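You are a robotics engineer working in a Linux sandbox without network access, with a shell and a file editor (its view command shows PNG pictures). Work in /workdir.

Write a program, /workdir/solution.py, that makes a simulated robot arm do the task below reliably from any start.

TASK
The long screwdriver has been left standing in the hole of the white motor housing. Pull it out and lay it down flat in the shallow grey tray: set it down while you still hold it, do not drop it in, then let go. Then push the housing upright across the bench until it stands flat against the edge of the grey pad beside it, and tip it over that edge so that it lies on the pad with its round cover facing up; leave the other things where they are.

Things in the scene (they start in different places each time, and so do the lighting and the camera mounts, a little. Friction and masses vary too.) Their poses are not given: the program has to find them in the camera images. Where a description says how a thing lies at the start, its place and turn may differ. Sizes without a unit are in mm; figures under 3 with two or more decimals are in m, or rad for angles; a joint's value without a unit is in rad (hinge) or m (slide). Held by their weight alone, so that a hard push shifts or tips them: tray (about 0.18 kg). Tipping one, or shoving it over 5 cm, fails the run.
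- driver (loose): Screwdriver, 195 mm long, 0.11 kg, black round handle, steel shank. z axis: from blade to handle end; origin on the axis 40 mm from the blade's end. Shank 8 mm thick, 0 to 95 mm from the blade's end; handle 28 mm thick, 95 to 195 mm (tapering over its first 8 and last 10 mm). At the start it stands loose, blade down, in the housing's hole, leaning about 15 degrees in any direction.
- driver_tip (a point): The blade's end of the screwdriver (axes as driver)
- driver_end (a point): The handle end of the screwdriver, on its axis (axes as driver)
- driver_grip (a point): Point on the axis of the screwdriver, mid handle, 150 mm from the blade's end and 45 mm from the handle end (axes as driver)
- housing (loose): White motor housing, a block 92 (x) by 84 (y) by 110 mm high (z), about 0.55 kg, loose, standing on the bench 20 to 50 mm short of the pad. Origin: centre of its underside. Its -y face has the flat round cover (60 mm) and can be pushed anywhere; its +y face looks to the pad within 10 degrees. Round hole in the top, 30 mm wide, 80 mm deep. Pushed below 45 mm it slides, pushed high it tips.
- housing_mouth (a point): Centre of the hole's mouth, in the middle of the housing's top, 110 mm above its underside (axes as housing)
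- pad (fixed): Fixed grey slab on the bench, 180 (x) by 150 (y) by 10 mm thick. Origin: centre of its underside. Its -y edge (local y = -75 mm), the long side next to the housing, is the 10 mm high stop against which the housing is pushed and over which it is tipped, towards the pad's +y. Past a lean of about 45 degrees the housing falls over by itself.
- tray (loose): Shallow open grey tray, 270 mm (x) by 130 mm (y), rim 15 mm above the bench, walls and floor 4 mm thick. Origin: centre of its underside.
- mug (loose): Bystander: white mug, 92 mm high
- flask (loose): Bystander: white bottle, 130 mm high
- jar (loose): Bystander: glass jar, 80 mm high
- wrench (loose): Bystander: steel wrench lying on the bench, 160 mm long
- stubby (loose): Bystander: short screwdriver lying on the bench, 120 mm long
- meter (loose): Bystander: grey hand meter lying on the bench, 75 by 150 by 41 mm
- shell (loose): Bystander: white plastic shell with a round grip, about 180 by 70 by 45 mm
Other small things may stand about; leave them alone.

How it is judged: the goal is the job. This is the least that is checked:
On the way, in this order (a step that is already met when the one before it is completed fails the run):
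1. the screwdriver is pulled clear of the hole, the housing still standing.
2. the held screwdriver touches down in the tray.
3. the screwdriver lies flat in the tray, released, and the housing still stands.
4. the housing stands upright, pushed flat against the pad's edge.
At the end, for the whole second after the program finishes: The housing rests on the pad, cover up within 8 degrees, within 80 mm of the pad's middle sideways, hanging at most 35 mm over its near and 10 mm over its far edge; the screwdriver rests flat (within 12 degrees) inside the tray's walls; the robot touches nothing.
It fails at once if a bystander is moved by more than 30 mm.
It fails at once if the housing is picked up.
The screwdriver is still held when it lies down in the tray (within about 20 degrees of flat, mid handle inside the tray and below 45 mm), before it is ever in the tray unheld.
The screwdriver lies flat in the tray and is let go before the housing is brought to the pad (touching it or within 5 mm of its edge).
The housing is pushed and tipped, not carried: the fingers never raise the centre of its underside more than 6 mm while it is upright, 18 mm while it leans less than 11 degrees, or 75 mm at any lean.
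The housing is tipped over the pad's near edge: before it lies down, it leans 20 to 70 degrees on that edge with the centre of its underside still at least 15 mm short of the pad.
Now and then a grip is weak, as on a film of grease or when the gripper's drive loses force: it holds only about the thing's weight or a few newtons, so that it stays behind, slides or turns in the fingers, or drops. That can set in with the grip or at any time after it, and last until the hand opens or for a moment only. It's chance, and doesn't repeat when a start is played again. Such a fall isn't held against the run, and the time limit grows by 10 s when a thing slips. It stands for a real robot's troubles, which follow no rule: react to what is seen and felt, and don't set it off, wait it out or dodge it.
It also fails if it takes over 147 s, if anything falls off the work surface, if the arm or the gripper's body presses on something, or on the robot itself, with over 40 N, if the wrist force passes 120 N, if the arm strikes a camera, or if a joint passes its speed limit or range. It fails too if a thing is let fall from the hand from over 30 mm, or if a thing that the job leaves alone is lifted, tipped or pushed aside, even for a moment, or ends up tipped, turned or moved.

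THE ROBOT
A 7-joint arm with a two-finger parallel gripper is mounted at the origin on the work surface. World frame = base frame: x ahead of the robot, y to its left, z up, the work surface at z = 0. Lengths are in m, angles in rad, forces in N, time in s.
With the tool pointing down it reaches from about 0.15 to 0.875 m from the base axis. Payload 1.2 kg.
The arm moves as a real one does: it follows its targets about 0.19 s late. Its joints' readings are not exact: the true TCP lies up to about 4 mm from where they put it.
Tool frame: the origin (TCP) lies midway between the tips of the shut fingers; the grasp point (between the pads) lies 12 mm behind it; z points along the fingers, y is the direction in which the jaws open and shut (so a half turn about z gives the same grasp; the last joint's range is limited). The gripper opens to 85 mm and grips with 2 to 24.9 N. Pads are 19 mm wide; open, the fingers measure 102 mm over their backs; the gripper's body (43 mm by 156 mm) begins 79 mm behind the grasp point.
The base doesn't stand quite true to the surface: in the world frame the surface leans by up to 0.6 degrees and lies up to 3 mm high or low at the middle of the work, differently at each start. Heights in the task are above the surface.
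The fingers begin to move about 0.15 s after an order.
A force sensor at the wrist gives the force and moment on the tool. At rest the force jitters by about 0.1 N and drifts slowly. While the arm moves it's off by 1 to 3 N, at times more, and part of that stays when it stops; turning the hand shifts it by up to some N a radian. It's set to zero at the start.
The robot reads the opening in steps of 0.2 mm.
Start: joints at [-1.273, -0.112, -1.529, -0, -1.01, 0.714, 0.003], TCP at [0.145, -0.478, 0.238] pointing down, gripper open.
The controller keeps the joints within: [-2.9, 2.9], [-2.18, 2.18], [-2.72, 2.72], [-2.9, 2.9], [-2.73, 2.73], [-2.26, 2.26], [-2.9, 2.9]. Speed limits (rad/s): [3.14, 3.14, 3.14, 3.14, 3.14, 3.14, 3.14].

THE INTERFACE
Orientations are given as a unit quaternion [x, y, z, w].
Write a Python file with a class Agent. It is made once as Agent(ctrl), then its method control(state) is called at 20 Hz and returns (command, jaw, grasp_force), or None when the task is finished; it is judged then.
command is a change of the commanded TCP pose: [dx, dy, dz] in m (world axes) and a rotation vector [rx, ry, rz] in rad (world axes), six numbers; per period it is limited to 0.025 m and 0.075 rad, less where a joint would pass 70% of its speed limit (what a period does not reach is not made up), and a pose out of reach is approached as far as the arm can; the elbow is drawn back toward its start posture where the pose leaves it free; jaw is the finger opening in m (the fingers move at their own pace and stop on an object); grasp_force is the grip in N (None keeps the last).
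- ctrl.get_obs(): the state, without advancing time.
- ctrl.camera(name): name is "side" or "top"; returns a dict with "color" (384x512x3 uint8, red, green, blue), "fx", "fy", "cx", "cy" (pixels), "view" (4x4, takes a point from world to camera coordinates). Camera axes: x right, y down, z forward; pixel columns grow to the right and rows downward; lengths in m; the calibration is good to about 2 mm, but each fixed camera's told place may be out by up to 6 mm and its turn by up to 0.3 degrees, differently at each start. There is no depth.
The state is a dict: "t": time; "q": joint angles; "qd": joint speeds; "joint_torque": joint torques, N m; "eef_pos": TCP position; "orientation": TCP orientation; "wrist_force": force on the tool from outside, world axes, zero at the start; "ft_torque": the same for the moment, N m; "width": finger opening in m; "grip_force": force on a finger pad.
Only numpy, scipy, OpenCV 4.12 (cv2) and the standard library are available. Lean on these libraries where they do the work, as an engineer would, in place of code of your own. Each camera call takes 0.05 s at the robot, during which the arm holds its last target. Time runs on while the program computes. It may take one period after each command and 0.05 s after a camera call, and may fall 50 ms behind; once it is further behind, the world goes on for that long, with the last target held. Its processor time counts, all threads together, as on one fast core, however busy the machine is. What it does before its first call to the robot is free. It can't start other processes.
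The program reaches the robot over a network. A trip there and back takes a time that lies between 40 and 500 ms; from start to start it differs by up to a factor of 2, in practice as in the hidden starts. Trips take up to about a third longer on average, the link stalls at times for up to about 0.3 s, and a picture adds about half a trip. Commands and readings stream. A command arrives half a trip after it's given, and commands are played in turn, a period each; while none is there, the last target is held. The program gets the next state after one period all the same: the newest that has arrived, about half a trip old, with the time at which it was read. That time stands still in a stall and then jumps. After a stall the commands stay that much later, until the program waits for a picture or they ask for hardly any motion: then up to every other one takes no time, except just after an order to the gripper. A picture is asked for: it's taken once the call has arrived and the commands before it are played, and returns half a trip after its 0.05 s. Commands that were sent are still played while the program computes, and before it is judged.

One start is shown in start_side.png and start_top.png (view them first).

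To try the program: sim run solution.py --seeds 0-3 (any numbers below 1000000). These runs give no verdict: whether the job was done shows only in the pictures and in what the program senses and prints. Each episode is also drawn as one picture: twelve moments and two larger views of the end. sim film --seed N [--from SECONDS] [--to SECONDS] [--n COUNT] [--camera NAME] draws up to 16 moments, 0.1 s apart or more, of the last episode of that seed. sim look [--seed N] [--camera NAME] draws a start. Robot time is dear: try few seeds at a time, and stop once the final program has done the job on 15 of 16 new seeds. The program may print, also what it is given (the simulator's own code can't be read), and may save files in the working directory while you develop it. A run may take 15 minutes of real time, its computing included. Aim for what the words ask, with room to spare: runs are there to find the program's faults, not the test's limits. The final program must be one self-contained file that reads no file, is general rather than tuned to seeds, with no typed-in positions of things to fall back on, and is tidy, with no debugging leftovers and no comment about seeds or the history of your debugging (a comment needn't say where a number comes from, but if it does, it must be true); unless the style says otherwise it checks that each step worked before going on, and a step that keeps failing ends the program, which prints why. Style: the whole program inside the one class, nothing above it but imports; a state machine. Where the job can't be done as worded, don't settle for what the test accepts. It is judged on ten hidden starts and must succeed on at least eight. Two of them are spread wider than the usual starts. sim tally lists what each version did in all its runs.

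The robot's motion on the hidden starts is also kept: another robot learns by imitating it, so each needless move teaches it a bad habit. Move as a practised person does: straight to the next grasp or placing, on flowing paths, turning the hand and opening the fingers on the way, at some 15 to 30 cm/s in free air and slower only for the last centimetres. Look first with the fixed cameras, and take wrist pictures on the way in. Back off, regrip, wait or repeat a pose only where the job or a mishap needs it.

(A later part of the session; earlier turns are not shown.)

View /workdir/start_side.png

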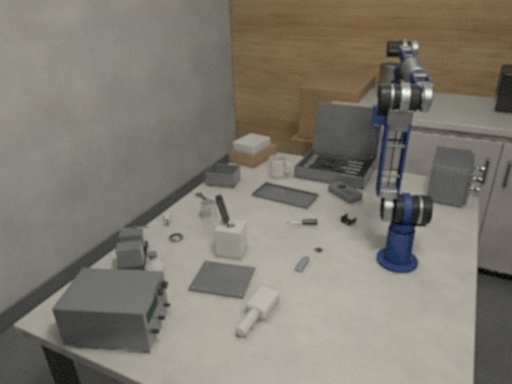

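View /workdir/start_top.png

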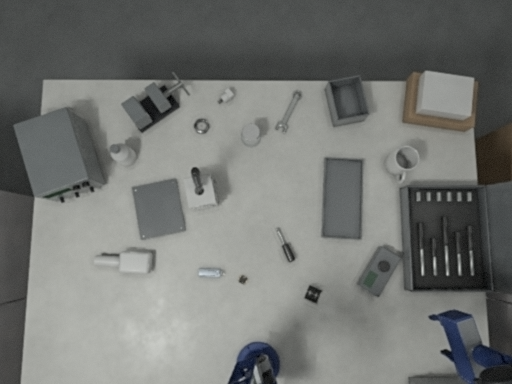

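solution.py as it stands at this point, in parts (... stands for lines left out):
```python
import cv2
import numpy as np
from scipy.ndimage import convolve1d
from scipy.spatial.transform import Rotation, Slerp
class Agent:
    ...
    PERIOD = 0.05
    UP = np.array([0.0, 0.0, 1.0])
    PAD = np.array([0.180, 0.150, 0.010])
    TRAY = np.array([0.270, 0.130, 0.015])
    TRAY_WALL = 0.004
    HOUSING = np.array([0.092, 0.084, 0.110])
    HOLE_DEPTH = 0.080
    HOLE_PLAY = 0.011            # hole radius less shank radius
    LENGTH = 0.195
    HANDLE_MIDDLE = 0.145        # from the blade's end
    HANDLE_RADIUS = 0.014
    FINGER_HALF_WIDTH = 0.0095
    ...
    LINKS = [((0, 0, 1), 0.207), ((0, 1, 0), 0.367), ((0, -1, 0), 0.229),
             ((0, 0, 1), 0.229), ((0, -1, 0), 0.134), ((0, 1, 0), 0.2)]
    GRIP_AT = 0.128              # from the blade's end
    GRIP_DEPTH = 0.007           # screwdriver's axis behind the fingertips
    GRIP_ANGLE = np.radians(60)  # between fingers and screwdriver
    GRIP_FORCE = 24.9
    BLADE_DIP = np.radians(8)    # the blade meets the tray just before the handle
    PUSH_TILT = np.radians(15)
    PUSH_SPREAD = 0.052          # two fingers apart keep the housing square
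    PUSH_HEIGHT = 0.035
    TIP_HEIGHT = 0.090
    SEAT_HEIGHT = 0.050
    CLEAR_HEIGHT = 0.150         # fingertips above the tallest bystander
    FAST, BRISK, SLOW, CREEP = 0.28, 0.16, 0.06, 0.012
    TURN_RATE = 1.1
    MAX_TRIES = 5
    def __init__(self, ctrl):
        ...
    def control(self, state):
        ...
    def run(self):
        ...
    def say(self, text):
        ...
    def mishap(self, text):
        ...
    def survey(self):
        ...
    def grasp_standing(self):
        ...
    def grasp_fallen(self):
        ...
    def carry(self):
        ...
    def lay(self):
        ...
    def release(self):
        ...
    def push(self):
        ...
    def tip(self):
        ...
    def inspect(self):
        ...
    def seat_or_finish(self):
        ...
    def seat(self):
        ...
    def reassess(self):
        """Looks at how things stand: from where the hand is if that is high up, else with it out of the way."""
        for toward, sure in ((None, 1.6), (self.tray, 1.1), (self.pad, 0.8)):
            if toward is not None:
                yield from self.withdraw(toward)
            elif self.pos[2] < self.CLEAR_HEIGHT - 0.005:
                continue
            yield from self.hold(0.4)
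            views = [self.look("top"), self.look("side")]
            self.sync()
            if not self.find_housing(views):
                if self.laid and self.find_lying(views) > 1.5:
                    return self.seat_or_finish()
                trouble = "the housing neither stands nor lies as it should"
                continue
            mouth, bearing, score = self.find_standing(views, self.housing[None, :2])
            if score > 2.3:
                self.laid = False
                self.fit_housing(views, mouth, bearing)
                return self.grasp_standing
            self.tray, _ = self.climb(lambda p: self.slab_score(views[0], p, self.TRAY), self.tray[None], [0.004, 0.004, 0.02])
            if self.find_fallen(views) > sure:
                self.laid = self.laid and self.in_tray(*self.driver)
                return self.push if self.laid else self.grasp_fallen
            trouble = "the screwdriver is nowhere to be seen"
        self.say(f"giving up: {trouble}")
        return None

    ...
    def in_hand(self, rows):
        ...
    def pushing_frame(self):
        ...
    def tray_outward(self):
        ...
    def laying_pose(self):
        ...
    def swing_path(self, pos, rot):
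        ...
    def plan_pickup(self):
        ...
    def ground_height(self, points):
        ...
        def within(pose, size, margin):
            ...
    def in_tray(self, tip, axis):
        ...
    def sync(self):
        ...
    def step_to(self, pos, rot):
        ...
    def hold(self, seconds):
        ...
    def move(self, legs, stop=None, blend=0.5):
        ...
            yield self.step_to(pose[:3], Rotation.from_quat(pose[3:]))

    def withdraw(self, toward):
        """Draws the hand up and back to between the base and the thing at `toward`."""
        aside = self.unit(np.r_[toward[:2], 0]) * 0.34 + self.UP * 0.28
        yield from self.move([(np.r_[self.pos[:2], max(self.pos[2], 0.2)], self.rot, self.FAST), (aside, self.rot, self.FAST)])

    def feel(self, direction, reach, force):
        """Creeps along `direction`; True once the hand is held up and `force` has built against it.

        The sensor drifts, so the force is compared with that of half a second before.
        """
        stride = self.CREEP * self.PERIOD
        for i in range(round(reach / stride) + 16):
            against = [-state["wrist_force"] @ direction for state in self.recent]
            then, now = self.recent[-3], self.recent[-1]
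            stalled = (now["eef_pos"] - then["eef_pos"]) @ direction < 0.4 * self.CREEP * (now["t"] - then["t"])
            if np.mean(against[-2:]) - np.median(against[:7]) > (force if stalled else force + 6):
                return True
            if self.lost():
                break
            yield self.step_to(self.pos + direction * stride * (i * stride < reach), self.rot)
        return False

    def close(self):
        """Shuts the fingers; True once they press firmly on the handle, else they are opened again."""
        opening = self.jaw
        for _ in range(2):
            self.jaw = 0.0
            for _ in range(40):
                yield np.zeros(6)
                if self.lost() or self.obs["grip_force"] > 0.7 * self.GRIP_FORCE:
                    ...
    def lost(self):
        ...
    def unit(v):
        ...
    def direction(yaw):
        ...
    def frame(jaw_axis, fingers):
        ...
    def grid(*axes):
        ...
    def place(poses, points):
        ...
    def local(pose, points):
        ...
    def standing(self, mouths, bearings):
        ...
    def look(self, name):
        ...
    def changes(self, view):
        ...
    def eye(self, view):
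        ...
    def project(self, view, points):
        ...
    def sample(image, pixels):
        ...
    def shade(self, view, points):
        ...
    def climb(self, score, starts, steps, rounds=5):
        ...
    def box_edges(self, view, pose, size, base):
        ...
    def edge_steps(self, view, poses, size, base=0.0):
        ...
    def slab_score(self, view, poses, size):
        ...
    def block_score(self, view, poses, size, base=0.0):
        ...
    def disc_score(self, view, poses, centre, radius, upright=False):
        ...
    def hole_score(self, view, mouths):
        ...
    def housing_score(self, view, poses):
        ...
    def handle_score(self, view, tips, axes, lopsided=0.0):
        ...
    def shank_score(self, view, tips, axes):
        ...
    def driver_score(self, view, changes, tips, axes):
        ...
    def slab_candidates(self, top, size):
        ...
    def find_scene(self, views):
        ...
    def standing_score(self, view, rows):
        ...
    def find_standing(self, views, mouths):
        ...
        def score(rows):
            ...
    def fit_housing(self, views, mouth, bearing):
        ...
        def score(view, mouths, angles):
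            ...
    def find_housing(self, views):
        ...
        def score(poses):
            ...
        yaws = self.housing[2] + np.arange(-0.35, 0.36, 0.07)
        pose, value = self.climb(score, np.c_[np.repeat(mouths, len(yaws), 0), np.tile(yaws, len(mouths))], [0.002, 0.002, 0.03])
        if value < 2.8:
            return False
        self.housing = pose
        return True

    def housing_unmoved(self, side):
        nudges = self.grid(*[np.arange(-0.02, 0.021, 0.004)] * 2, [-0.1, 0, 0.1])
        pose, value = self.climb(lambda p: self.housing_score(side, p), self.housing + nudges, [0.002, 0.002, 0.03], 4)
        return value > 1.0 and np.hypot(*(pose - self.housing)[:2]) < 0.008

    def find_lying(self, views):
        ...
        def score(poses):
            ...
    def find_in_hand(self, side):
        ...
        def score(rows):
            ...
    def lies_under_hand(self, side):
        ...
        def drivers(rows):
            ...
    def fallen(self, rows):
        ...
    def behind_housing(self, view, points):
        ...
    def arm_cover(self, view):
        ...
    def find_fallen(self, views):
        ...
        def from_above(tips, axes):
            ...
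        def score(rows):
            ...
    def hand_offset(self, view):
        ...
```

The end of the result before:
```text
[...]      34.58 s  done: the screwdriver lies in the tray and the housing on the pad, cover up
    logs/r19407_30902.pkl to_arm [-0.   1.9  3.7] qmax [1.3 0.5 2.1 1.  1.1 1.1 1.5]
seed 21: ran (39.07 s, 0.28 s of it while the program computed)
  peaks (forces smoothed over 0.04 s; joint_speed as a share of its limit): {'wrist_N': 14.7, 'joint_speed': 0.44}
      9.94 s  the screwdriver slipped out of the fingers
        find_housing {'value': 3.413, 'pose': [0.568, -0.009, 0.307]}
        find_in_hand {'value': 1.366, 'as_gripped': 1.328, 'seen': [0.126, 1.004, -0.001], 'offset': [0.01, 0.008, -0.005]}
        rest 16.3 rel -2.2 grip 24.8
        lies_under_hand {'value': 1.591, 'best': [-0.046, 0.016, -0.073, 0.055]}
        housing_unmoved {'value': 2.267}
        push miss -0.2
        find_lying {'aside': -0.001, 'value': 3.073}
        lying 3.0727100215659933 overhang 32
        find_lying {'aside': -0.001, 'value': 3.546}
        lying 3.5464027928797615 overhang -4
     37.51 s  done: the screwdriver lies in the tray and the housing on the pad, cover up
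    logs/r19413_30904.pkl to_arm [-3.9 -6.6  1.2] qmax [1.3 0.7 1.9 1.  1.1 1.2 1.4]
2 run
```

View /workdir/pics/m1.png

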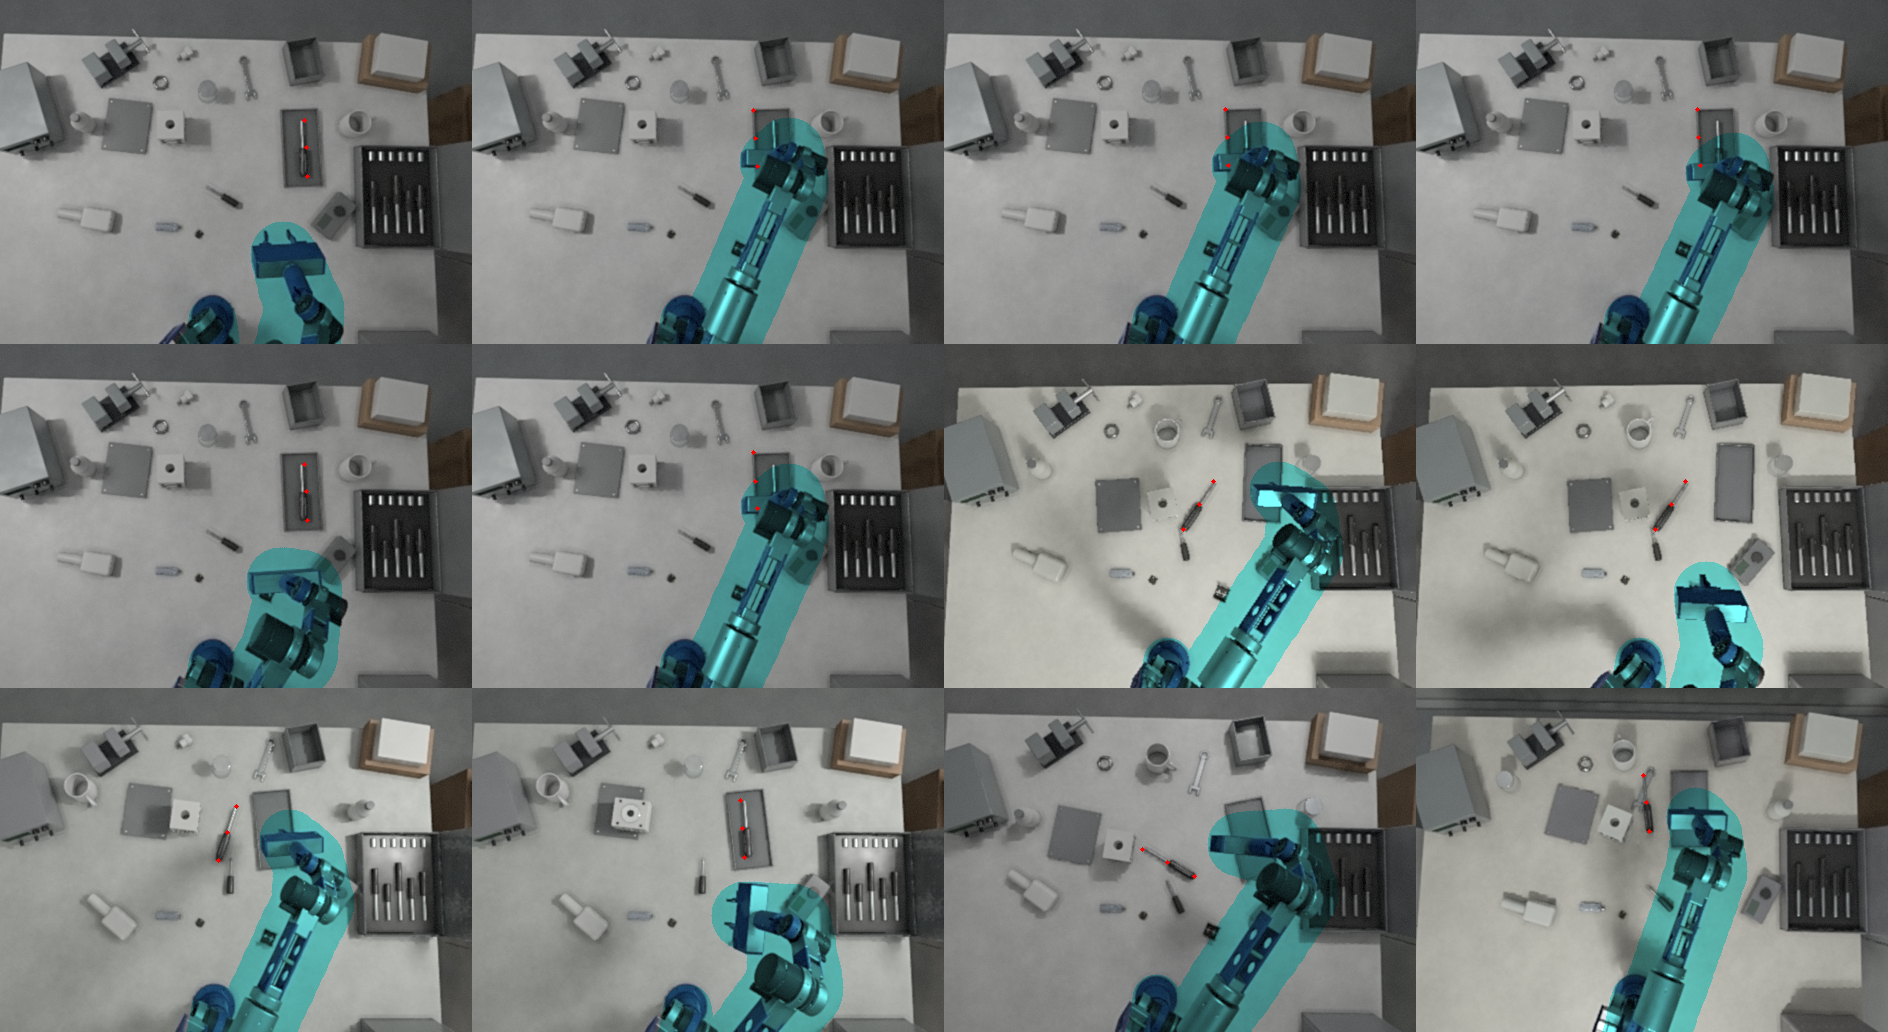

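```bash
cd /workdir; python3 - <<'E'
s=open('solution.py').read()
def rep(a,b,n=1):
    global s
    assert s.count(a)==n,(a,s.count(a)); s=s.replace(a,b)
def between(a,b,new):
    global s
    i=s.index(a); j=s.index(b,i); s=s[:i]+new+s[j:]
rep("((None, 1.6), (self.tray, 1.1), (self.pad, 0.8))","((None, 1.7), (self.tray, 1.5), (self.pad, 1.0))")
between("            self.tray, _ = self.climb","            if self.find_fallen","            self.follow_tray(views[0])\n")
rep("    def housing_unmoved",'''    def follow_tray(self, top):
        """Updates the tray's pose if it clearly fits better a little way off."""
        nudges = self.grid(*[np.arange(-0.04, 0.041, 0.005)] * 2, [-0.1, 0, 0.1])
        pose, value = self.climb(lambda p: self.slab_score(top, p, self.TRAY), self.tray + nudges,
                                 [0.003, 0.003, 0.03])
        if value > max(self.slab_score(top, self.tray[None], self.TRAY)[0] + 0.1, 0.45):
            self.tray = pose

    def housing_unmoved''')
between("    def feel(","    def close",'''    def feel(self, direction, reach, force):
        """Creeps along `direction`; True once the hand is held up and `force` has built against it.

        The sensor drifts, so the force is compared with that of half a second before. The readings
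        come late, so those from before the creep began count only if the force is much higher.
        """
        stride, start = self.CREEP * self.PERIOD, self.pos
        for i in range(round(reach / stride) + 16):
            against = [-state["wrist_force"] @ direction for state in self.recent]
            then, now = self.recent[-3], self.recent[-1]
            stalled = (now["eef_pos"] - then["eef_pos"]) @ direction < 0.4 * self.CREEP * (now["t"] - then["t"])
            arrived = (now["eef_pos"] - start) @ direction > -0.008
            if np.mean(against[-2:]) - np.median(against[:7]) > (force if stalled and arrived else force + 5):
                return True
            if self.lost():
                break
            yield self.step_to(self.pos + direction * stride * (i * stride < reach), self.rot)
        return False

''')
open('solution.py','w').write(s)
E
cat solution.py; awk 'length>120{print FILENAME": "FNR": "length}' solution.py
```

```text
import cv2
import numpy as np
from scipy.ndimage import convolve1d
from scipy.spatial.transform import Rotation, Slerp


class Agent:
    """Lays the screwdriver in the tray, then pushes the housing to the pad and tips it onto it.

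    Each state is a generator that yields one command per period and returns the next state:
        survey -> grasp_standing -> carry -> lay -> release -> push -> tip -> inspect <-> seat
    A step that fails its check leads to `reassess`, which picks the next state from what it sees.

    Things are located as the top camera sees them; adding `to_arm` gives the arm's coordinates.
    A pose on the bench is (x, y, yaw). The screwdriver is (blade's end, axis toward the handle);
    in the hand it is (distance from blade's end to pads, angle to the fingers, sideways offset).
    """

    PERIOD = 0.05
    UP = np.array([0.0, 0.0, 1.0])

    PAD = np.array([0.180, 0.150, 0.010])
    TRAY = np.array([0.270, 0.130, 0.015])
    TRAY_WALL = 0.004
    HOUSING = np.array([0.092, 0.084, 0.110])
    HOLE_DEPTH = 0.080
    HOLE_PLAY = 0.011            # hole radius less shank radius
    LENGTH = 0.195
    HANDLE_MIDDLE = 0.145        # from the blade's end
    HANDLE_RADIUS = 0.014
    FINGER_HALF_WIDTH = 0.0095
    # Axis of each joint but the last, and the length from it to the next (at the end, to the palm).
    LINKS = [((0, 0, 1), 0.207), ((0, 1, 0), 0.367), ((0, -1, 0), 0.229),
             ((0, 0, 1), 0.229), ((0, -1, 0), 0.134), ((0, 1, 0), 0.2)]

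    GRIP_AT = 0.128              # from the blade's end
    GRIP_DEPTH = 0.007           # screwdriver's axis behind the fingertips
    GRIP_ANGLE = np.radians(60)  # between fingers and screwdriver
    GRIP_FORCE = 24.9
    BLADE_DIP = np.radians(8)    # the blade meets the tray just before the handle
    PUSH_TILT = np.radians(15)
    PUSH_SPREAD = 0.052          # two fingers apart keep the housing square
    PUSH_HEIGHT = 0.035
    TIP_HEIGHT = 0.090
    SEAT_HEIGHT = 0.050
    CLEAR_HEIGHT = 0.150         # fingertips above the tallest bystander

    FAST, BRISK, SLOW, CREEP = 0.28, 0.16, 0.06, 0.012
    TURN_RATE = 1.1
    MAX_TRIES = 5

    def __init__(self, ctrl):
        cv2.setNumThreads(1)
        self.ctrl = ctrl
        self.obs = None
        self.recent = []
        self.jaw = 0.085
        self.shift = {"top": np.zeros(3), "side": np.zeros(3)}
        self.to_arm = np.zeros(3)
        self.first_views = {}
        self.laid = False
        self.machine = self.run()

    def control(self, state):
        self.obs = state
        self.recent = self.recent[-13:] + [state]
        step = next(self.machine, None)
        return None if step is None else (step, self.jaw, self.GRIP_FORCE)

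    def run(self):
        self.sync()
        state, tries = self.survey, {}
        while state is not None:
            name = state.__name__
            tries[name] = tries.get(name, 0) + 1
            if tries[name] > self.MAX_TRIES:
                self.say(f"giving up: '{name}' was needed more than {self.MAX_TRIES} times")
                return
            self.say(name)
            state = yield from state()

    def say(self, text):
        print(f"{self.obs['t']:6.2f} s  {text}")

    def mishap(self, text):
        self.say(text)
        return self.reassess

    # ---------------------------------------------------------------- states

    def survey(self):
        """Finds the tray, the pad, the housing and the screwdriver in it."""
        views = [self.look("top"), self.look("side")]
        self.first_views = {view["name"]: view for view in views}
        if self.find_scene(views):
            return self.grasp_standing
        self.say("tray, pad, housing and screwdriver were not all found")
        yield from self.hold(0.1)
        return self.survey

    def grasp_standing(self):
        """Takes the handle from the side, correcting the last centimetres by a look at the hand."""
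        tip, axis = self.driver
        heading = np.cross(self.UP, tip)
        across = self.unit(heading - axis * (heading @ axis))
        fingers = across * np.sin(self.GRIP_ANGLE) - axis * np.cos(self.GRIP_ANGLE)
        rot = self.frame(np.cross(across, axis), fingers)
        grip = tip + axis * self.GRIP_AT + fingers * self.GRIP_DEPTH
        near = grip + self.to_arm - fingers * 0.045
        self.jaw = 0.07
        yield from self.move([(near - fingers * 0.06, rot, self.FAST), (near, rot, self.BRISK)])
        yield from self.hold(0.25)
        view = self.look("top")
        self.sync()
        offset = self.hand_offset(view)
        if offset is not None:
            self.to_arm[:2] = -offset[:2]
        yield from self.move([(grip + self.to_arm, rot, 0.1)], blend=0.3)
        if not (yield from self.close()):
            yield from self.move([(near, rot, self.BRISK)])
            return self.mishap("no firm grip on the handle")
        self.held = np.array([self.GRIP_AT, self.GRIP_ANGLE, 0.0])
        # At half the lean, blade and shank both move away from the hole's wall. The lift is long
        # enough to free the blade even if the handle slides to its very end.
        lift = self.unit(axis + self.UP) * (self.HOLE_DEPTH + self.LENGTH - self.GRIP_AT + 0.01)
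        self.way_out = [(self.pos + lift * 0.15, rot, 0.08), (self.pos + lift, rot, 0.22)]
        return self.carry

    def grasp_fallen(self):
        """Takes a screwdriver that has dropped, from above."""
        grip, rot, self.held, self.jaw = self.plan_pickup()
        fingers = rot.apply([0, 0, 1])
        grip = grip + self.to_arm
        above = grip - fingers * 0.07
        above[2] = max(above[2], self.CLEAR_HEIGHT)
        yield from self.move([(above + self.UP * 0.03, rot, self.FAST), (grip - fingers * 0.06, rot, self.BRISK),
                              (grip - fingers * 0.010, rot, 0.1)])
        if (yield from self.feel(fingers, 0.024, 3.0)):
            yield from self.move([(self.obs["eef_pos"] - fingers * 0.002, rot, self.SLOW)], blend=0.2)
        if not (yield from self.close()):
            yield from self.move([(above, rot, self.BRISK)])
            return self.mishap("no firm grip on the handle")
        self.way_out = [(self.pos + self.UP * 0.02, rot, 0.08), (above + self.UP * 0.05, rot, 0.22)]
        return self.carry

    def carry(self):
        """Lifts the screwdriver clear, turns it level on the way to the tray and checks how it sits."""
        pos, rot = self.laying_pose()
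        hover = np.r_[pos[:2], self.CLEAR_HEIGHT]
        over = hover + 0.15 * (self.way_out[-1][0] - hover) * [1, 1, 0] + self.UP * 0.06
        yield from self.move(self.way_out + [(over, rot, self.FAST), (hover, rot, self.BRISK)], self.lost)
        yield from self.hold(0.25)
        if not self.lost():
            view = self.look("side")
        if self.lost():
            return self.mishap("the screwdriver slipped out of the fingers")
        self.sync()
        seen = self.find_in_hand(view)
        self.swing = 0.0
        if seen is not None:
            turn = (self.held[1] - seen[1]) * np.sign(self.held[1])
            self.say(f"it slid {1000 * (seen[0] - self.held[0]):.0f} mm and turned {np.degrees(turn):.0f} degrees in the fingers")
            if abs(turn) > np.radians(18):
                self.swing, seen[1] = turn, self.held[1]
            self.held = seen
        return self.lay

    def lay(self):
        """Lowers the screwdriver until the tray bears it."""
        pos, rot = self.laying_pose()
        path = self.swing_path(pos, rot) if self.swing else []
        yield from self.move(path + [(pos + self.UP * 0.005, rot, self.SLOW if path else 0.2)], self.lost, blend=0.4)
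        touched = yield from self.feel(-self.UP, 0.030, 3.0)
        if self.lost():
            return self.mishap("the screwdriver slipped out of the fingers")
        rest = self.obs["eef_pos"][2]
        if not touched or rest > pos[2] + 0.015:
            self.say("the tray's floor was not felt where expected")
            self.way_out = [(self.pos + self.UP * 0.08, rot, self.BRISK)]
            return self.carry
        self.to_arm[2] += np.clip(0.6 * (rest - pos[2] + 0.004), -0.004, 0.004)
        yield from self.move([(np.r_[self.pos[:2], rest + 0.001], rot, self.BRISK)], blend=0.1)
        yield from self.hold(0.1)
        self.laid = not self.lost()
        return self.release

    def release(self):
        """Lets go, and checks that the screwdriver lies in the tray and the housing where it was."""
        self.jaw = self.PUSH_SPREAD
        yield from self.hold(0.3)
        view = self.look("side")
        if self.laid and self.lies_under_hand(view) and self.housing_unmoved(view):
            return self.push
        return self.mishap("screwdriver or housing is not seen where it should be")

    def push(self):
        """Slides the housing with two fingertips, low down, until the pad's edge stops it."""
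        ahead, rot = self.pushing_frame()
        gap = (self.pad - self.housing)[:2] @ ahead[:2] - (self.PAD[1] + self.HOUSING[1]) / 2
        back = np.r_[self.housing[:2], self.PUSH_HEIGHT] + self.to_arm - ahead * (self.HOUSING[1] / 2 + self.FINGER_HALF_WIDTH)
        start = back - ahead * 0.018
        height = max(self.CLEAR_HEIGHT, self.pos[2])
        self.jaw = self.PUSH_SPREAD
        yield from self.move([
            (np.r_[self.pos[:2], max(self.pos[2], 0.055)], self.rot, self.BRISK),
            (np.r_[(0.75 * self.pos + 0.25 * start)[:2], height], None, self.FAST),
            (np.r_[(start - ahead * 0.02)[:2], self.CLEAR_HEIGHT], rot, self.FAST),
            (start + self.UP * 0.02, rot, 0.2),
            (start, rot, self.SLOW),
            (back + ahead * (gap - 0.002), rot, 0.05)], blend=0.4)
        touched = yield from self.feel(ahead, 0.020, 4.0)
        self.face = np.array(self.obs["eef_pos"])
        miss = (self.face - back) @ ahead - gap
        if touched and abs(miss) < 0.011:
            return self.tip
        yield from self.move([(self.face - ahead * 0.02, rot, self.SLOW)])
        return self.mishap(f"the pad's edge was not felt where expected ({1000 * miss:.0f} mm off)")

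    def tip(self):
        """Pushes high up, on an arc about the pad's edge, until the housing falls over."""
        ahead, rot = self.pushing_frame()
        pivot = np.r_[self.face[:2], self.PAD[2] + self.to_arm[2]] + ahead * self.HOUSING[1]
        lever = self.UP * (self.TIP_HEIGHT - self.PAD[2]) - ahead * self.HOUSING[1]
        leans = Rotation.from_rotvec(np.radians(np.arange(0, 61, 5))[:, None] * np.cross(self.UP, ahead))
        arc = pivot + leans.apply(lever)
        yield from self.move([(self.face - ahead * 0.002, rot, self.BRISK), (self.face - ahead * 0.010, rot, self.SLOW),
                              (arc[0] - ahead * 0.010, rot, 0.14)]
                             + [(point, rot, 0.08) for point in arc]
                             + [(pivot - ahead * 0.05 + self.UP * 0.125, rot, self.BRISK)], blend=0.3)
        return self.inspect

    def inspect(self):
        """Checks that the housing lies on the pad, cover up."""
        yield from self.hold(0.15)
        if self.find_lying([self.look("side")]) > 2.0:
            return self.seat_or_finish()
        return self.mishap("the housing is not seen lying on the pad")

    def seat_or_finish(self):
        if self.overhang > 0.015:
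            return self.seat
        self.say("done: the screwdriver lies in the tray and the housing on the pad, cover up")
        return None

    def seat(self):
        """The housing slides back as it falls; this pushes its overhanging end onto the pad."""
        ahead, rot = self.pushing_frame()
        back = np.r_[self.lying[:2], self.SEAT_HEIGHT] + self.to_arm - ahead * (self.HOUSING[2] / 2 + self.FINGER_HALF_WIDTH)
        start, end = back - ahead * 0.016, back + ahead * (self.overhang + 0.012)
        self.jaw = self.PUSH_SPREAD
        yield from self.move([(np.r_[start[:2], max(self.pos[2] - 0.03, 0.11)], rot, self.BRISK), (start, rot, self.BRISK),
                              (end, rot, self.SLOW), (end - ahead * 0.02 + self.UP * 0.02, rot, 0.1)], blend=0.3)
        return self.inspect

    def reassess(self):
        """Looks at how things stand: from where the hand is if that is high up, else with it out of the way."""
        for toward, sure in ((None, 1.7), (self.tray, 1.5), (self.pad, 1.0)):
            if toward is not None:
                yield from self.withdraw(toward)
            elif self.pos[2] < self.CLEAR_HEIGHT - 0.005:
                continue
            yield from self.hold(0.4)
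            views = [self.look("top"), self.look("side")]
            self.sync()
            if not self.find_housing(views):
                if self.laid and self.find_lying(views) > 1.5:
                    return self.seat_or_finish()
                trouble = "the housing neither stands nor lies as it should"
                continue
            mouth, bearing, score = self.find_standing(views, self.housing[None, :2])
            if score > 2.3:
                self.laid = False
                self.fit_housing(views, mouth, bearing)
                return self.grasp_standing
            self.follow_tray(views[0])
            if self.find_fallen(views) > sure:
                self.laid = self.laid and self.in_tray(*self.driver)
                return self.push if self.laid else self.grasp_fallen
            trouble = "the screwdriver is nowhere to be seen"
        self.say(f"giving up: {trouble}")
        return None

    # ---------------------------------------------------------------- planning

    def in_hand(self, rows):
        """Blade's end and axis in the tool frame, for rows of (reach, angle, offset)."""
        reach, angle, offset = rows.T[..., None]
        axes = np.sin(angle) * [1, 0, 0] - np.cos(angle) * [0, 0, 1]
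        return [0, 0, -self.GRIP_DEPTH] + offset * np.cross(axes, [0, 1, 0]) - reach * axes, axes

    def pushing_frame(self):
        """The direction square to the pad's edge, and the hand's orientation for pushing that way."""
        ahead = self.direction(self.pad[2] + np.pi / 2)
        return ahead, self.frame(np.cross(ahead, self.UP), ahead * np.sin(self.PUSH_TILT) - self.UP * np.cos(self.PUSH_TILT))

    def tray_outward(self):
        along = self.direction(self.tray[2])
        return along * np.sign(along[:2] @ self.tray[:2])

    def laying_pose(self):
        """The hand's pose that puts the held screwdriver in the middle of the tray."""
        tip, axis = self.in_hand(self.held)
        outward = self.tray_outward()
        pointing = outward * np.sign(self.held[1])
        goal = self.UP * np.sin(self.BLADE_DIP) - pointing * np.cos(self.BLADE_DIP)
        rot = Rotation.align_vectors([goal, np.cross(self.UP, outward)], [axis, [0, 1, 0]])[0]
        blade = np.r_[self.tray[:2], self.TRAY_WALL + 0.002] + pointing * self.LENGTH / 2
        return blade + self.to_arm - rot.apply(tip), rot

    def swing_path(self, pos, rot):
< truncated lines 311-608 >
...- np.roll(image, 2, k)) / 0.2) for k in (0, 1))
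            for quarter, (hx, hy) in ((0, half), (90, half[::-1])):
                ex, ey = cv2.blur(gx, (2 * hy - 3, 1)), cv2.blur(gy, (1, 2 * hx - 3))
                sides = np.array([np.roll(ex, -hx, 0), -np.roll(ex, hx, 0), np.roll(ey, -hy, 1), -np.roll(ey, hy, 1)])
                score = sides.sum(0) + sides.min(0) - 2 * cv2.blur(np.abs(gx) + np.abs(gy), (2 * hy - 9, 2 * hx - 9))
                for _ in range(3):
                    _, value, _, at = cv2.minMaxLoc(score)
                    cv2.circle(score, at, 30, -9, -1)
                    col, row = cv2.invertAffineTransform(turn) @ [*at, 1]
                    hits.append((value, *(middle + (np.array([row, col]) - mid) * cell), np.radians(yaw + quarter)))
        poses = []
        for _, *pose in sorted(hits, reverse=True):
            if len(poses) < 3 and all(np.hypot(*(p - pose)[:2]) > 0.1 for p in poses):
                poses.append(self.climb(lambda p: self.slab_score(top, p, size), np.array([pose]), [0.003, 0.003, 0.025], 6)[0])
        return poses

    def find_scene(self, views):
        """The pad is the slab beside which a handle stands in a hole, in both views."""
        top, side = views
        self.tray = self.slab_candidates(top, self.TRAY)[0]
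        if self.slab_score(top, self.tray[None], self.TRAY)[0] < 0.3:
            return False
        nudges = self.grid(*[np.arange(-0.028, 0.029, 0.004)] * 2, [0])
        beside = self.grid(np.arange(-0.09, 0.091, 0.006), np.arange(-0.21, -0.115, 0.006), [0])
        for pad in self.slab_candidates(top, self.PAD):
            if np.hypot(*(pad - self.tray)[:2]) < 0.13:
                continue
            seen, _ = self.climb(lambda p: self.slab_score(side, p, self.PAD), pad + nudges, [0.002, 0.002, 0.01])
            self.shift["side"][:2] += (pad - seen)[:2]
            mouth, bearing, score = self.find_standing(views, self.place(pad[None], np.vstack([beside, -beside]))[0, :, :2])
            if score > 2.0:
                if (pad[:2] - mouth) @ self.direction(pad[2] + np.pi / 2)[:2] < 0:
                    pad[2] += np.pi
                self.pad = pad
                self.fit_housing(views, mouth, bearing)
                return True
            self.shift["side"][:] = 0
        return False

    def standing_score(self, view, rows):
        return self.handle_score(view, *self.standing(rows[:, :2], rows[:, -1]))

    def find_standing(self, views, mouths):
        """The best fit of a screwdriver standing in a hole at one of `mouths`."""
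        def score(rows):
            return sum(self.standing_score(v, rows) + self.hole_score(v, rows[:, :2]) for v in views)

        mouths = mouths[np.argsort(-self.hole_score(views[0], mouths))[:150]]
        rows = np.c_[np.repeat(mouths, 16, 0), np.tile(np.arange(16) * np.pi / 8, len(mouths))]
        fits = [self.climb(score, rows[i, None], [0.002, 0.002, 0.12], 4) for i in np.argsort(-score(rows))[:4]]
        best, value = max(fits, key=lambda fit: fit[1])
        return best[:2], best[2], value

    def fit_housing(self, views, mouth, bearing):
        """Fits housing and screwdriver together, bringing the side view into line with the top."""
        def score(view, mouths, angles):
            count = max(len(mouths), len(angles))
            rows = np.c_[np.broadcast_to(mouths, (count, 2)), np.broadcast_to(angles, (count, 2))]
            return self.standing_score(view, rows) + self.housing_score(view, rows[:, :3])

        rows = self.grid(*[np.arange(-0.006, 0.007, 0.003)] * 2, np.arange(-0.3, 0.31, 0.05)) + [*mouth, self.pad[2]]
        angles = np.array([rows[sum(self.block_score(v, rows, self.HOUSING) for v in views).argmax(), 2], bearing])
        for _ in range(2):
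            mouth, seen = (self.climb(lambda m: score(v, m, angles[None]), mouth[None], 0.0015)[0] for v in views)
            self.shift["side"][:2] += mouth - seen
            angles, _ = self.climb(lambda a: sum(score(v, mouth[None], a) for v in views), angles[None], [0.03, 0.06])
        self.housing = np.r_[mouth, angles[0]]
        self.driver = tuple(v[0] for v in self.standing(mouth[None], angles[1:]))

    def find_housing(self, views):
        """Finds the standing housing again, near where it was."""
        def score(poses):
            return sum(self.housing_score(v, poses) for v in views)

        ticks = np.arange(-0.06, 0.061, 0.004)
        mouths = self.housing[:2] + self.grid(ticks, ticks)
        mouths = mouths[np.argsort(-sum(self.hole_score(v, mouths) for v in views))[:25]]
        yaws = self.housing[2] + np.arange(-0.35, 0.36, 0.07)
        pose, value = self.climb(score, np.c_[np.repeat(mouths, len(yaws), 0), np.tile(yaws, len(mouths))], [0.002, 0.002, 0.03])
        if value < 2.8:
            return False
        self.housing = pose
        return True

    def follow_tray(self, top):
        """Updates the tray's pose if it clearly fits better a little way off."""
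        nudges = self.grid(*[np.arange(-0.04, 0.041, 0.005)] * 2, [-0.1, 0, 0.1])
        pose, value = self.climb(lambda p: self.slab_score(top, p, self.TRAY), self.tray + nudges,
                                 [0.003, 0.003, 0.03])
        if value > max(self.slab_score(top, self.tray[None], self.TRAY)[0] + 0.1, 0.45):
            self.tray = pose

    def housing_unmoved(self, side):
        nudges = self.grid(*[np.arange(-0.02, 0.021, 0.004)] * 2, [-0.1, 0, 0.1])
        pose, value = self.climb(lambda p: self.housing_score(side, p), self.housing + nudges, [0.002, 0.002, 0.03], 4)
        return value > 1.0 and np.hypot(*(pose - self.housing)[:2]) < 0.008

    def find_lying(self, views):
        """Finds the housing lying on the pad with its cover up, and its overhang; returns the fit's score."""
        size = self.HOUSING[[0, 2, 1]]
        cover, mouth = self.UP * (self.PAD[2] + size[2]), np.array([0, size[1] / 2, self.PAD[2] + size[2] / 2])

        def score(poses):
            # The metal cover may shine lighter or darker than the block; its hub is always dark.
            total = sum(np.abs(self.disc_score(v, poses, cover, 0.030)) + self.disc_score(v, poses, cover, 0.012)
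                        + 0.3 * self.block_score(v, poses, size, self.PAD[2]) for v in views)
            return total / len(views) + self.disc_score(views[-1], poses, mouth, 0.015, upright=True)

        places = self.place(self.pad[None], self.grid(np.arange(-0.09, 0.091, 0.005), np.arange(-0.075, 0.03, 0.005), [0]))[0]
        self.lying, value = self.climb(score, places + [0, 0, self.pad[2]], [0.002, 0.002, 0.04])
        aside, along, _ = self.local(self.pad, np.r_[self.lying[:2], 0])
        self.overhang = (size[1] - self.PAD[1]) / 2 - along
        return value if abs(aside) < 0.08 else 0.0

    def find_in_hand(self, side):
        """How the screwdriver sits in the fingers, if it is clearly not as it was gripped; else None."""
        offset = self.hand_offset(side)
        pos = self.pos + (-self.to_arm if offset is None else offset)
        changes = self.changes(side)

        def score(rows):
            tips, axes = self.in_hand(rows)
            return self.driver_score(side, changes, pos + self.rot.apply(tips), self.rot.apply(axes))

        rows = self.grid(np.arange(0.10, 0.191, 0.01), self.held[1] + np.radians(np.arange(-100, 101, 5)), np.arange(-0.012, 0.013, 0.004))
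        seen, value = self.climb(score, rows, [0.004, 0.04, 0.002])
        as_gripped = score(self.held + self.grid([-0.007, 0, 0.007], np.arange(-0.08, 0.081, 0.02), np.arange(-0.008, 0.009, 0.002))).max()
        return seen if value > max(as_gripped + 0.15, 0.8) else None

    def lies_under_hand(self, side):
        """Whether the screwdriver is seen flat in the tray, about where it was set down."""
        pointing = self.tray_outward() * np.sign(self.held[1])
        changes, across = self.changes(side), np.cross(self.UP, pointing)

        def drivers(rows):
            along, aside, yaw, slope = rows.T[..., None]
            axes = self.unit(self.UP * slope + across * yaw - pointing)
            middles = np.r_[self.tray[:2], self.TRAY_WALL + self.HANDLE_RADIUS] + pointing * along + across * aside
            return middles - axes * self.HANDLE_MIDDLE, axes

        rows = self.grid(np.arange(-0.065, -0.029, 0.007), np.arange(-0.032, 0.033, 0.008), [0], [0, 0.1])
        best, value = self.climb(lambda r: self.driver_score(side, changes, *drivers(r)), rows, [0.003, 0.004, 0.04, 0.03], 4)
        return value > 0.7 and self.in_tray(*(v[0] for v in drivers(best[None])))

    def fallen(self, rows):
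        """Blade's ends and axes for rows of (x, y, z of the handle's middle, yaw, slope)."""
        axes = self.direction(rows[:, 3]) * np.cos(rows[:, 4:]) + self.UP * np.sin(rows[:, 4:])
        return rows[:, :3] - axes * self.HANDLE_MIDDLE, axes

    def behind_housing(self, view, points):
        corners = self.place(self.housing[None], self.grid([-0.5, 0.5], [-0.5, 0.5], [0, 1]) * self.HOUSING)[0]
        outline = np.zeros_like(view["shade"])
        cv2.fillConvexPoly(outline, cv2.convexHull(np.int32(self.project(view, corners).round())), 1)
        further = (points - corners.mean(0))[..., :2] @ (corners.mean(0) - self.eye(view))[:2] > 0
        return self.sample(outline, self.project(view, points)) * further

    def arm_cover(self, view):
        """A picture that is 1 wherever the arm may hide the bench."""
        cover, joint, rot = np.zeros_like(view["shade"]), np.zeros(3), Rotation.identity()
        for (axis, length), angle in zip(self.LINKS, self.obs["q"]):
            rot = rot * Rotation.from_rotvec(np.multiply(axis, angle))
            for _ in range(8):
                joint = joint + rot.apply(self.UP * length / 8)
                radius = 0.085 * view["fx"] / np.linalg.norm(joint - self.eye(view))
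                cv2.circle(cover, np.int32(self.project(view, joint)).tolist(), int(radius), 1, -1)
        return cover

    def find_fallen(self, views):
        """Finds the screwdriver among what has turned dark since the start; returns its score from above."""
        (top, side), changes = views, [self.changes(v) for v in views]
        clear = 1 - self.arm_cover(top)
        stations = np.array([0, 0.05, 0.105, self.HANDLE_MIDDLE, 0.185])
        radii = np.where(stations > 0.1, self.HANDLE_RADIUS, 0.003)

        def from_above(tips, axes):
            in_view = self.sample(clear, self.project(top, tips + axes * self.HANDLE_MIDDLE)[:, None])[:, 0]
            return in_view * self.driver_score(top, changes[0], tips, axes)

        def score(rows):
            tips, axes = self.fallen(rows)
            spine = tips[:, None] + axes[:, None] * stations[:, None]
            room = spine[..., 2] - radii - self.ground_height(spine.reshape(-1, 3)).reshape(len(rows), -1)
            afloat, sunk = room.min(1) - 0.008, -np.minimum(room[:, 3], tips[:, 2]) - 0.003
            unlikely = np.clip(50 * afloat, 0, 0.8) + np.clip(50 * sunk, 0, None) + np.minimum(2 * np.abs(rows[:, 4]), 0.5)
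            seen = 1 - self.behind_housing(side, spine[:, 2:]).mean(1)
            return (2.3 - seen) * from_above(tips, axes) + seen * self.driver_score(side, changes[1], tips, axes) - unlikely

        xs, ys = np.arange(0.2, 0.9, 0.004), np.arange(-0.6, 0.6, 0.004)
        places = self.grid(xs, ys, [self.HANDLE_RADIUS]).reshape(len(xs), len(ys), 3)
        image = self.shade(changes[0], places)
        dark = cv2.GaussianBlur(image, (0, 0), 8) - cv2.GaussianBlur(image, (0, 0), 2)
        dark *= self.sample(clear, self.project(top, places)) * (np.hypot(places[..., 0], places[..., 1]) < 0.86)
        slide, height, yaw, slope = self.grid([-0.025, 0, 0.025], [0.015, 0.028, 0.05, 0.085, 0.124],
                                              np.arange(24) * np.pi / 12, [-0.3, 0.0, 0.4, 0.8]).T
        eye, fits = self.eye(top), []
        for _ in range(10):
            at = cv2.minMaxLoc(dark)[3]
            cv2.circle(dark, at, 9, 0, -1)
            ray = places[at[1], at[0]] - eye
            middles = eye + ray * ((height - eye[2]) / ray[2])[:, None] + self.direction(yaw) * slide[:, None]
            fits.append(self.climb(score, np.c_[middles, yaw, slope], [0.005, 0.005, 0.005, 0.08, 0.1], 3))
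        starts = [row for best, _ in sorted(fits, key=lambda fit: -fit[1])[:4]
                  for row in (best, np.r_[best[:3], best[3] + np.pi, -best[4]])]
        fits = [self.climb(score, start[None], [0.003, 0.003, 0.003, 0.04, 0.06]) for start in starts]
        tips, axes = self.fallen(max(fits, key=lambda fit: fit[1])[0][None])
        self.driver = tips[0], axes[0]
        return from_above(tips, axes)[0]

    def hand_offset(self, view):
        """How far the blue gripper is seen from where the joints put it; None if it isn't seen."""
        zoom, slack, half = 3, 8, self.obs["width"] / 2
        body = self.grid([-0.020, 0.020], [-0.076, 0.076], [-0.173, -0.100])
        parts = [(self.grid([-0.0095, 0.0095], s * (half + out + np.array([-0.002, 0.002])), span), 0.85)
                 for s in (-1, 1) for out, span in ((0.005, [-0.033, 0]), (0.009, [-0.100, -0.033]))] + [(body, 1.0)]
        if self.rot.inv().apply(self.eye(view) - self.pos)[2] < body[0, 2]:
            parts.append((body[::2], 0.0))  # the body's back is grey
        pixels = [self.project(view, self.pos + self.rot.apply(corners)) for corners, _ in parts]
        low = np.vstack(pixels).min(0) - 3
        size = ((np.vstack(pixels).max(0) + 3 - low) * zoom).astype(int)
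        model = np.zeros(size[::-1], np.float32)
        for corners, (_, value) in zip(pixels, parts):
            cv2.fillConvexPoly(model, cv2.convexHull(np.int32((corners - low) * zoom * 16)), value, shift=4)
        model = cv2.GaussianBlur(model, (0, 0), 0.9 * zoom)
        mask = cv2.dilate(np.float32(model > 0.3), np.ones((6 * zoom, 6 * zoom), np.uint8))
        cols, rows = (np.arange(n + 2 * slack * zoom) / zoom - slack + first for n, first in zip(size, low))
        seen = self.sample(np.clip(view["blue"], 0, 0.3), np.stack(np.meshgrid(cols, rows), -1))
        match = np.nan_to_num(cv2.matchTemplate(seen, model, cv2.TM_CCOEFF_NORMED, mask=mask), posinf=0)
        _, value, _, at = cv2.minMaxLoc(match)
        if value < 0.7:
            return None
        ray = self.pos + self.rot.apply(body.mean(0)) - self.eye(view)
        axes = view["view"][:3, :3]
        offset = (np.array(at) / zoom - slack) / [view["fx"], view["fy"]] * (ray @ axes[2]) @ axes[:2]
        return offset - ray * offset[2] / ray[2] if view["name"] == "top" else offset
solution.py: 162: 130
solution.py: 200: 127
solution.py: 248: 125
solution.py: 251: 123
solution.py: 294: 125
solution.py: 319: 133
solution.py: 329: 126
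solution.py: 401: 127
solution.py: 621: 128
solution.py: 637: 124
solution.py: 686: 129
solution.py: 716: 126
solution.py: 732: 139
solution.py: 734: 139
solution.py: 749: 126
solution.py: 791: 123
solution.py: 793: 124
```

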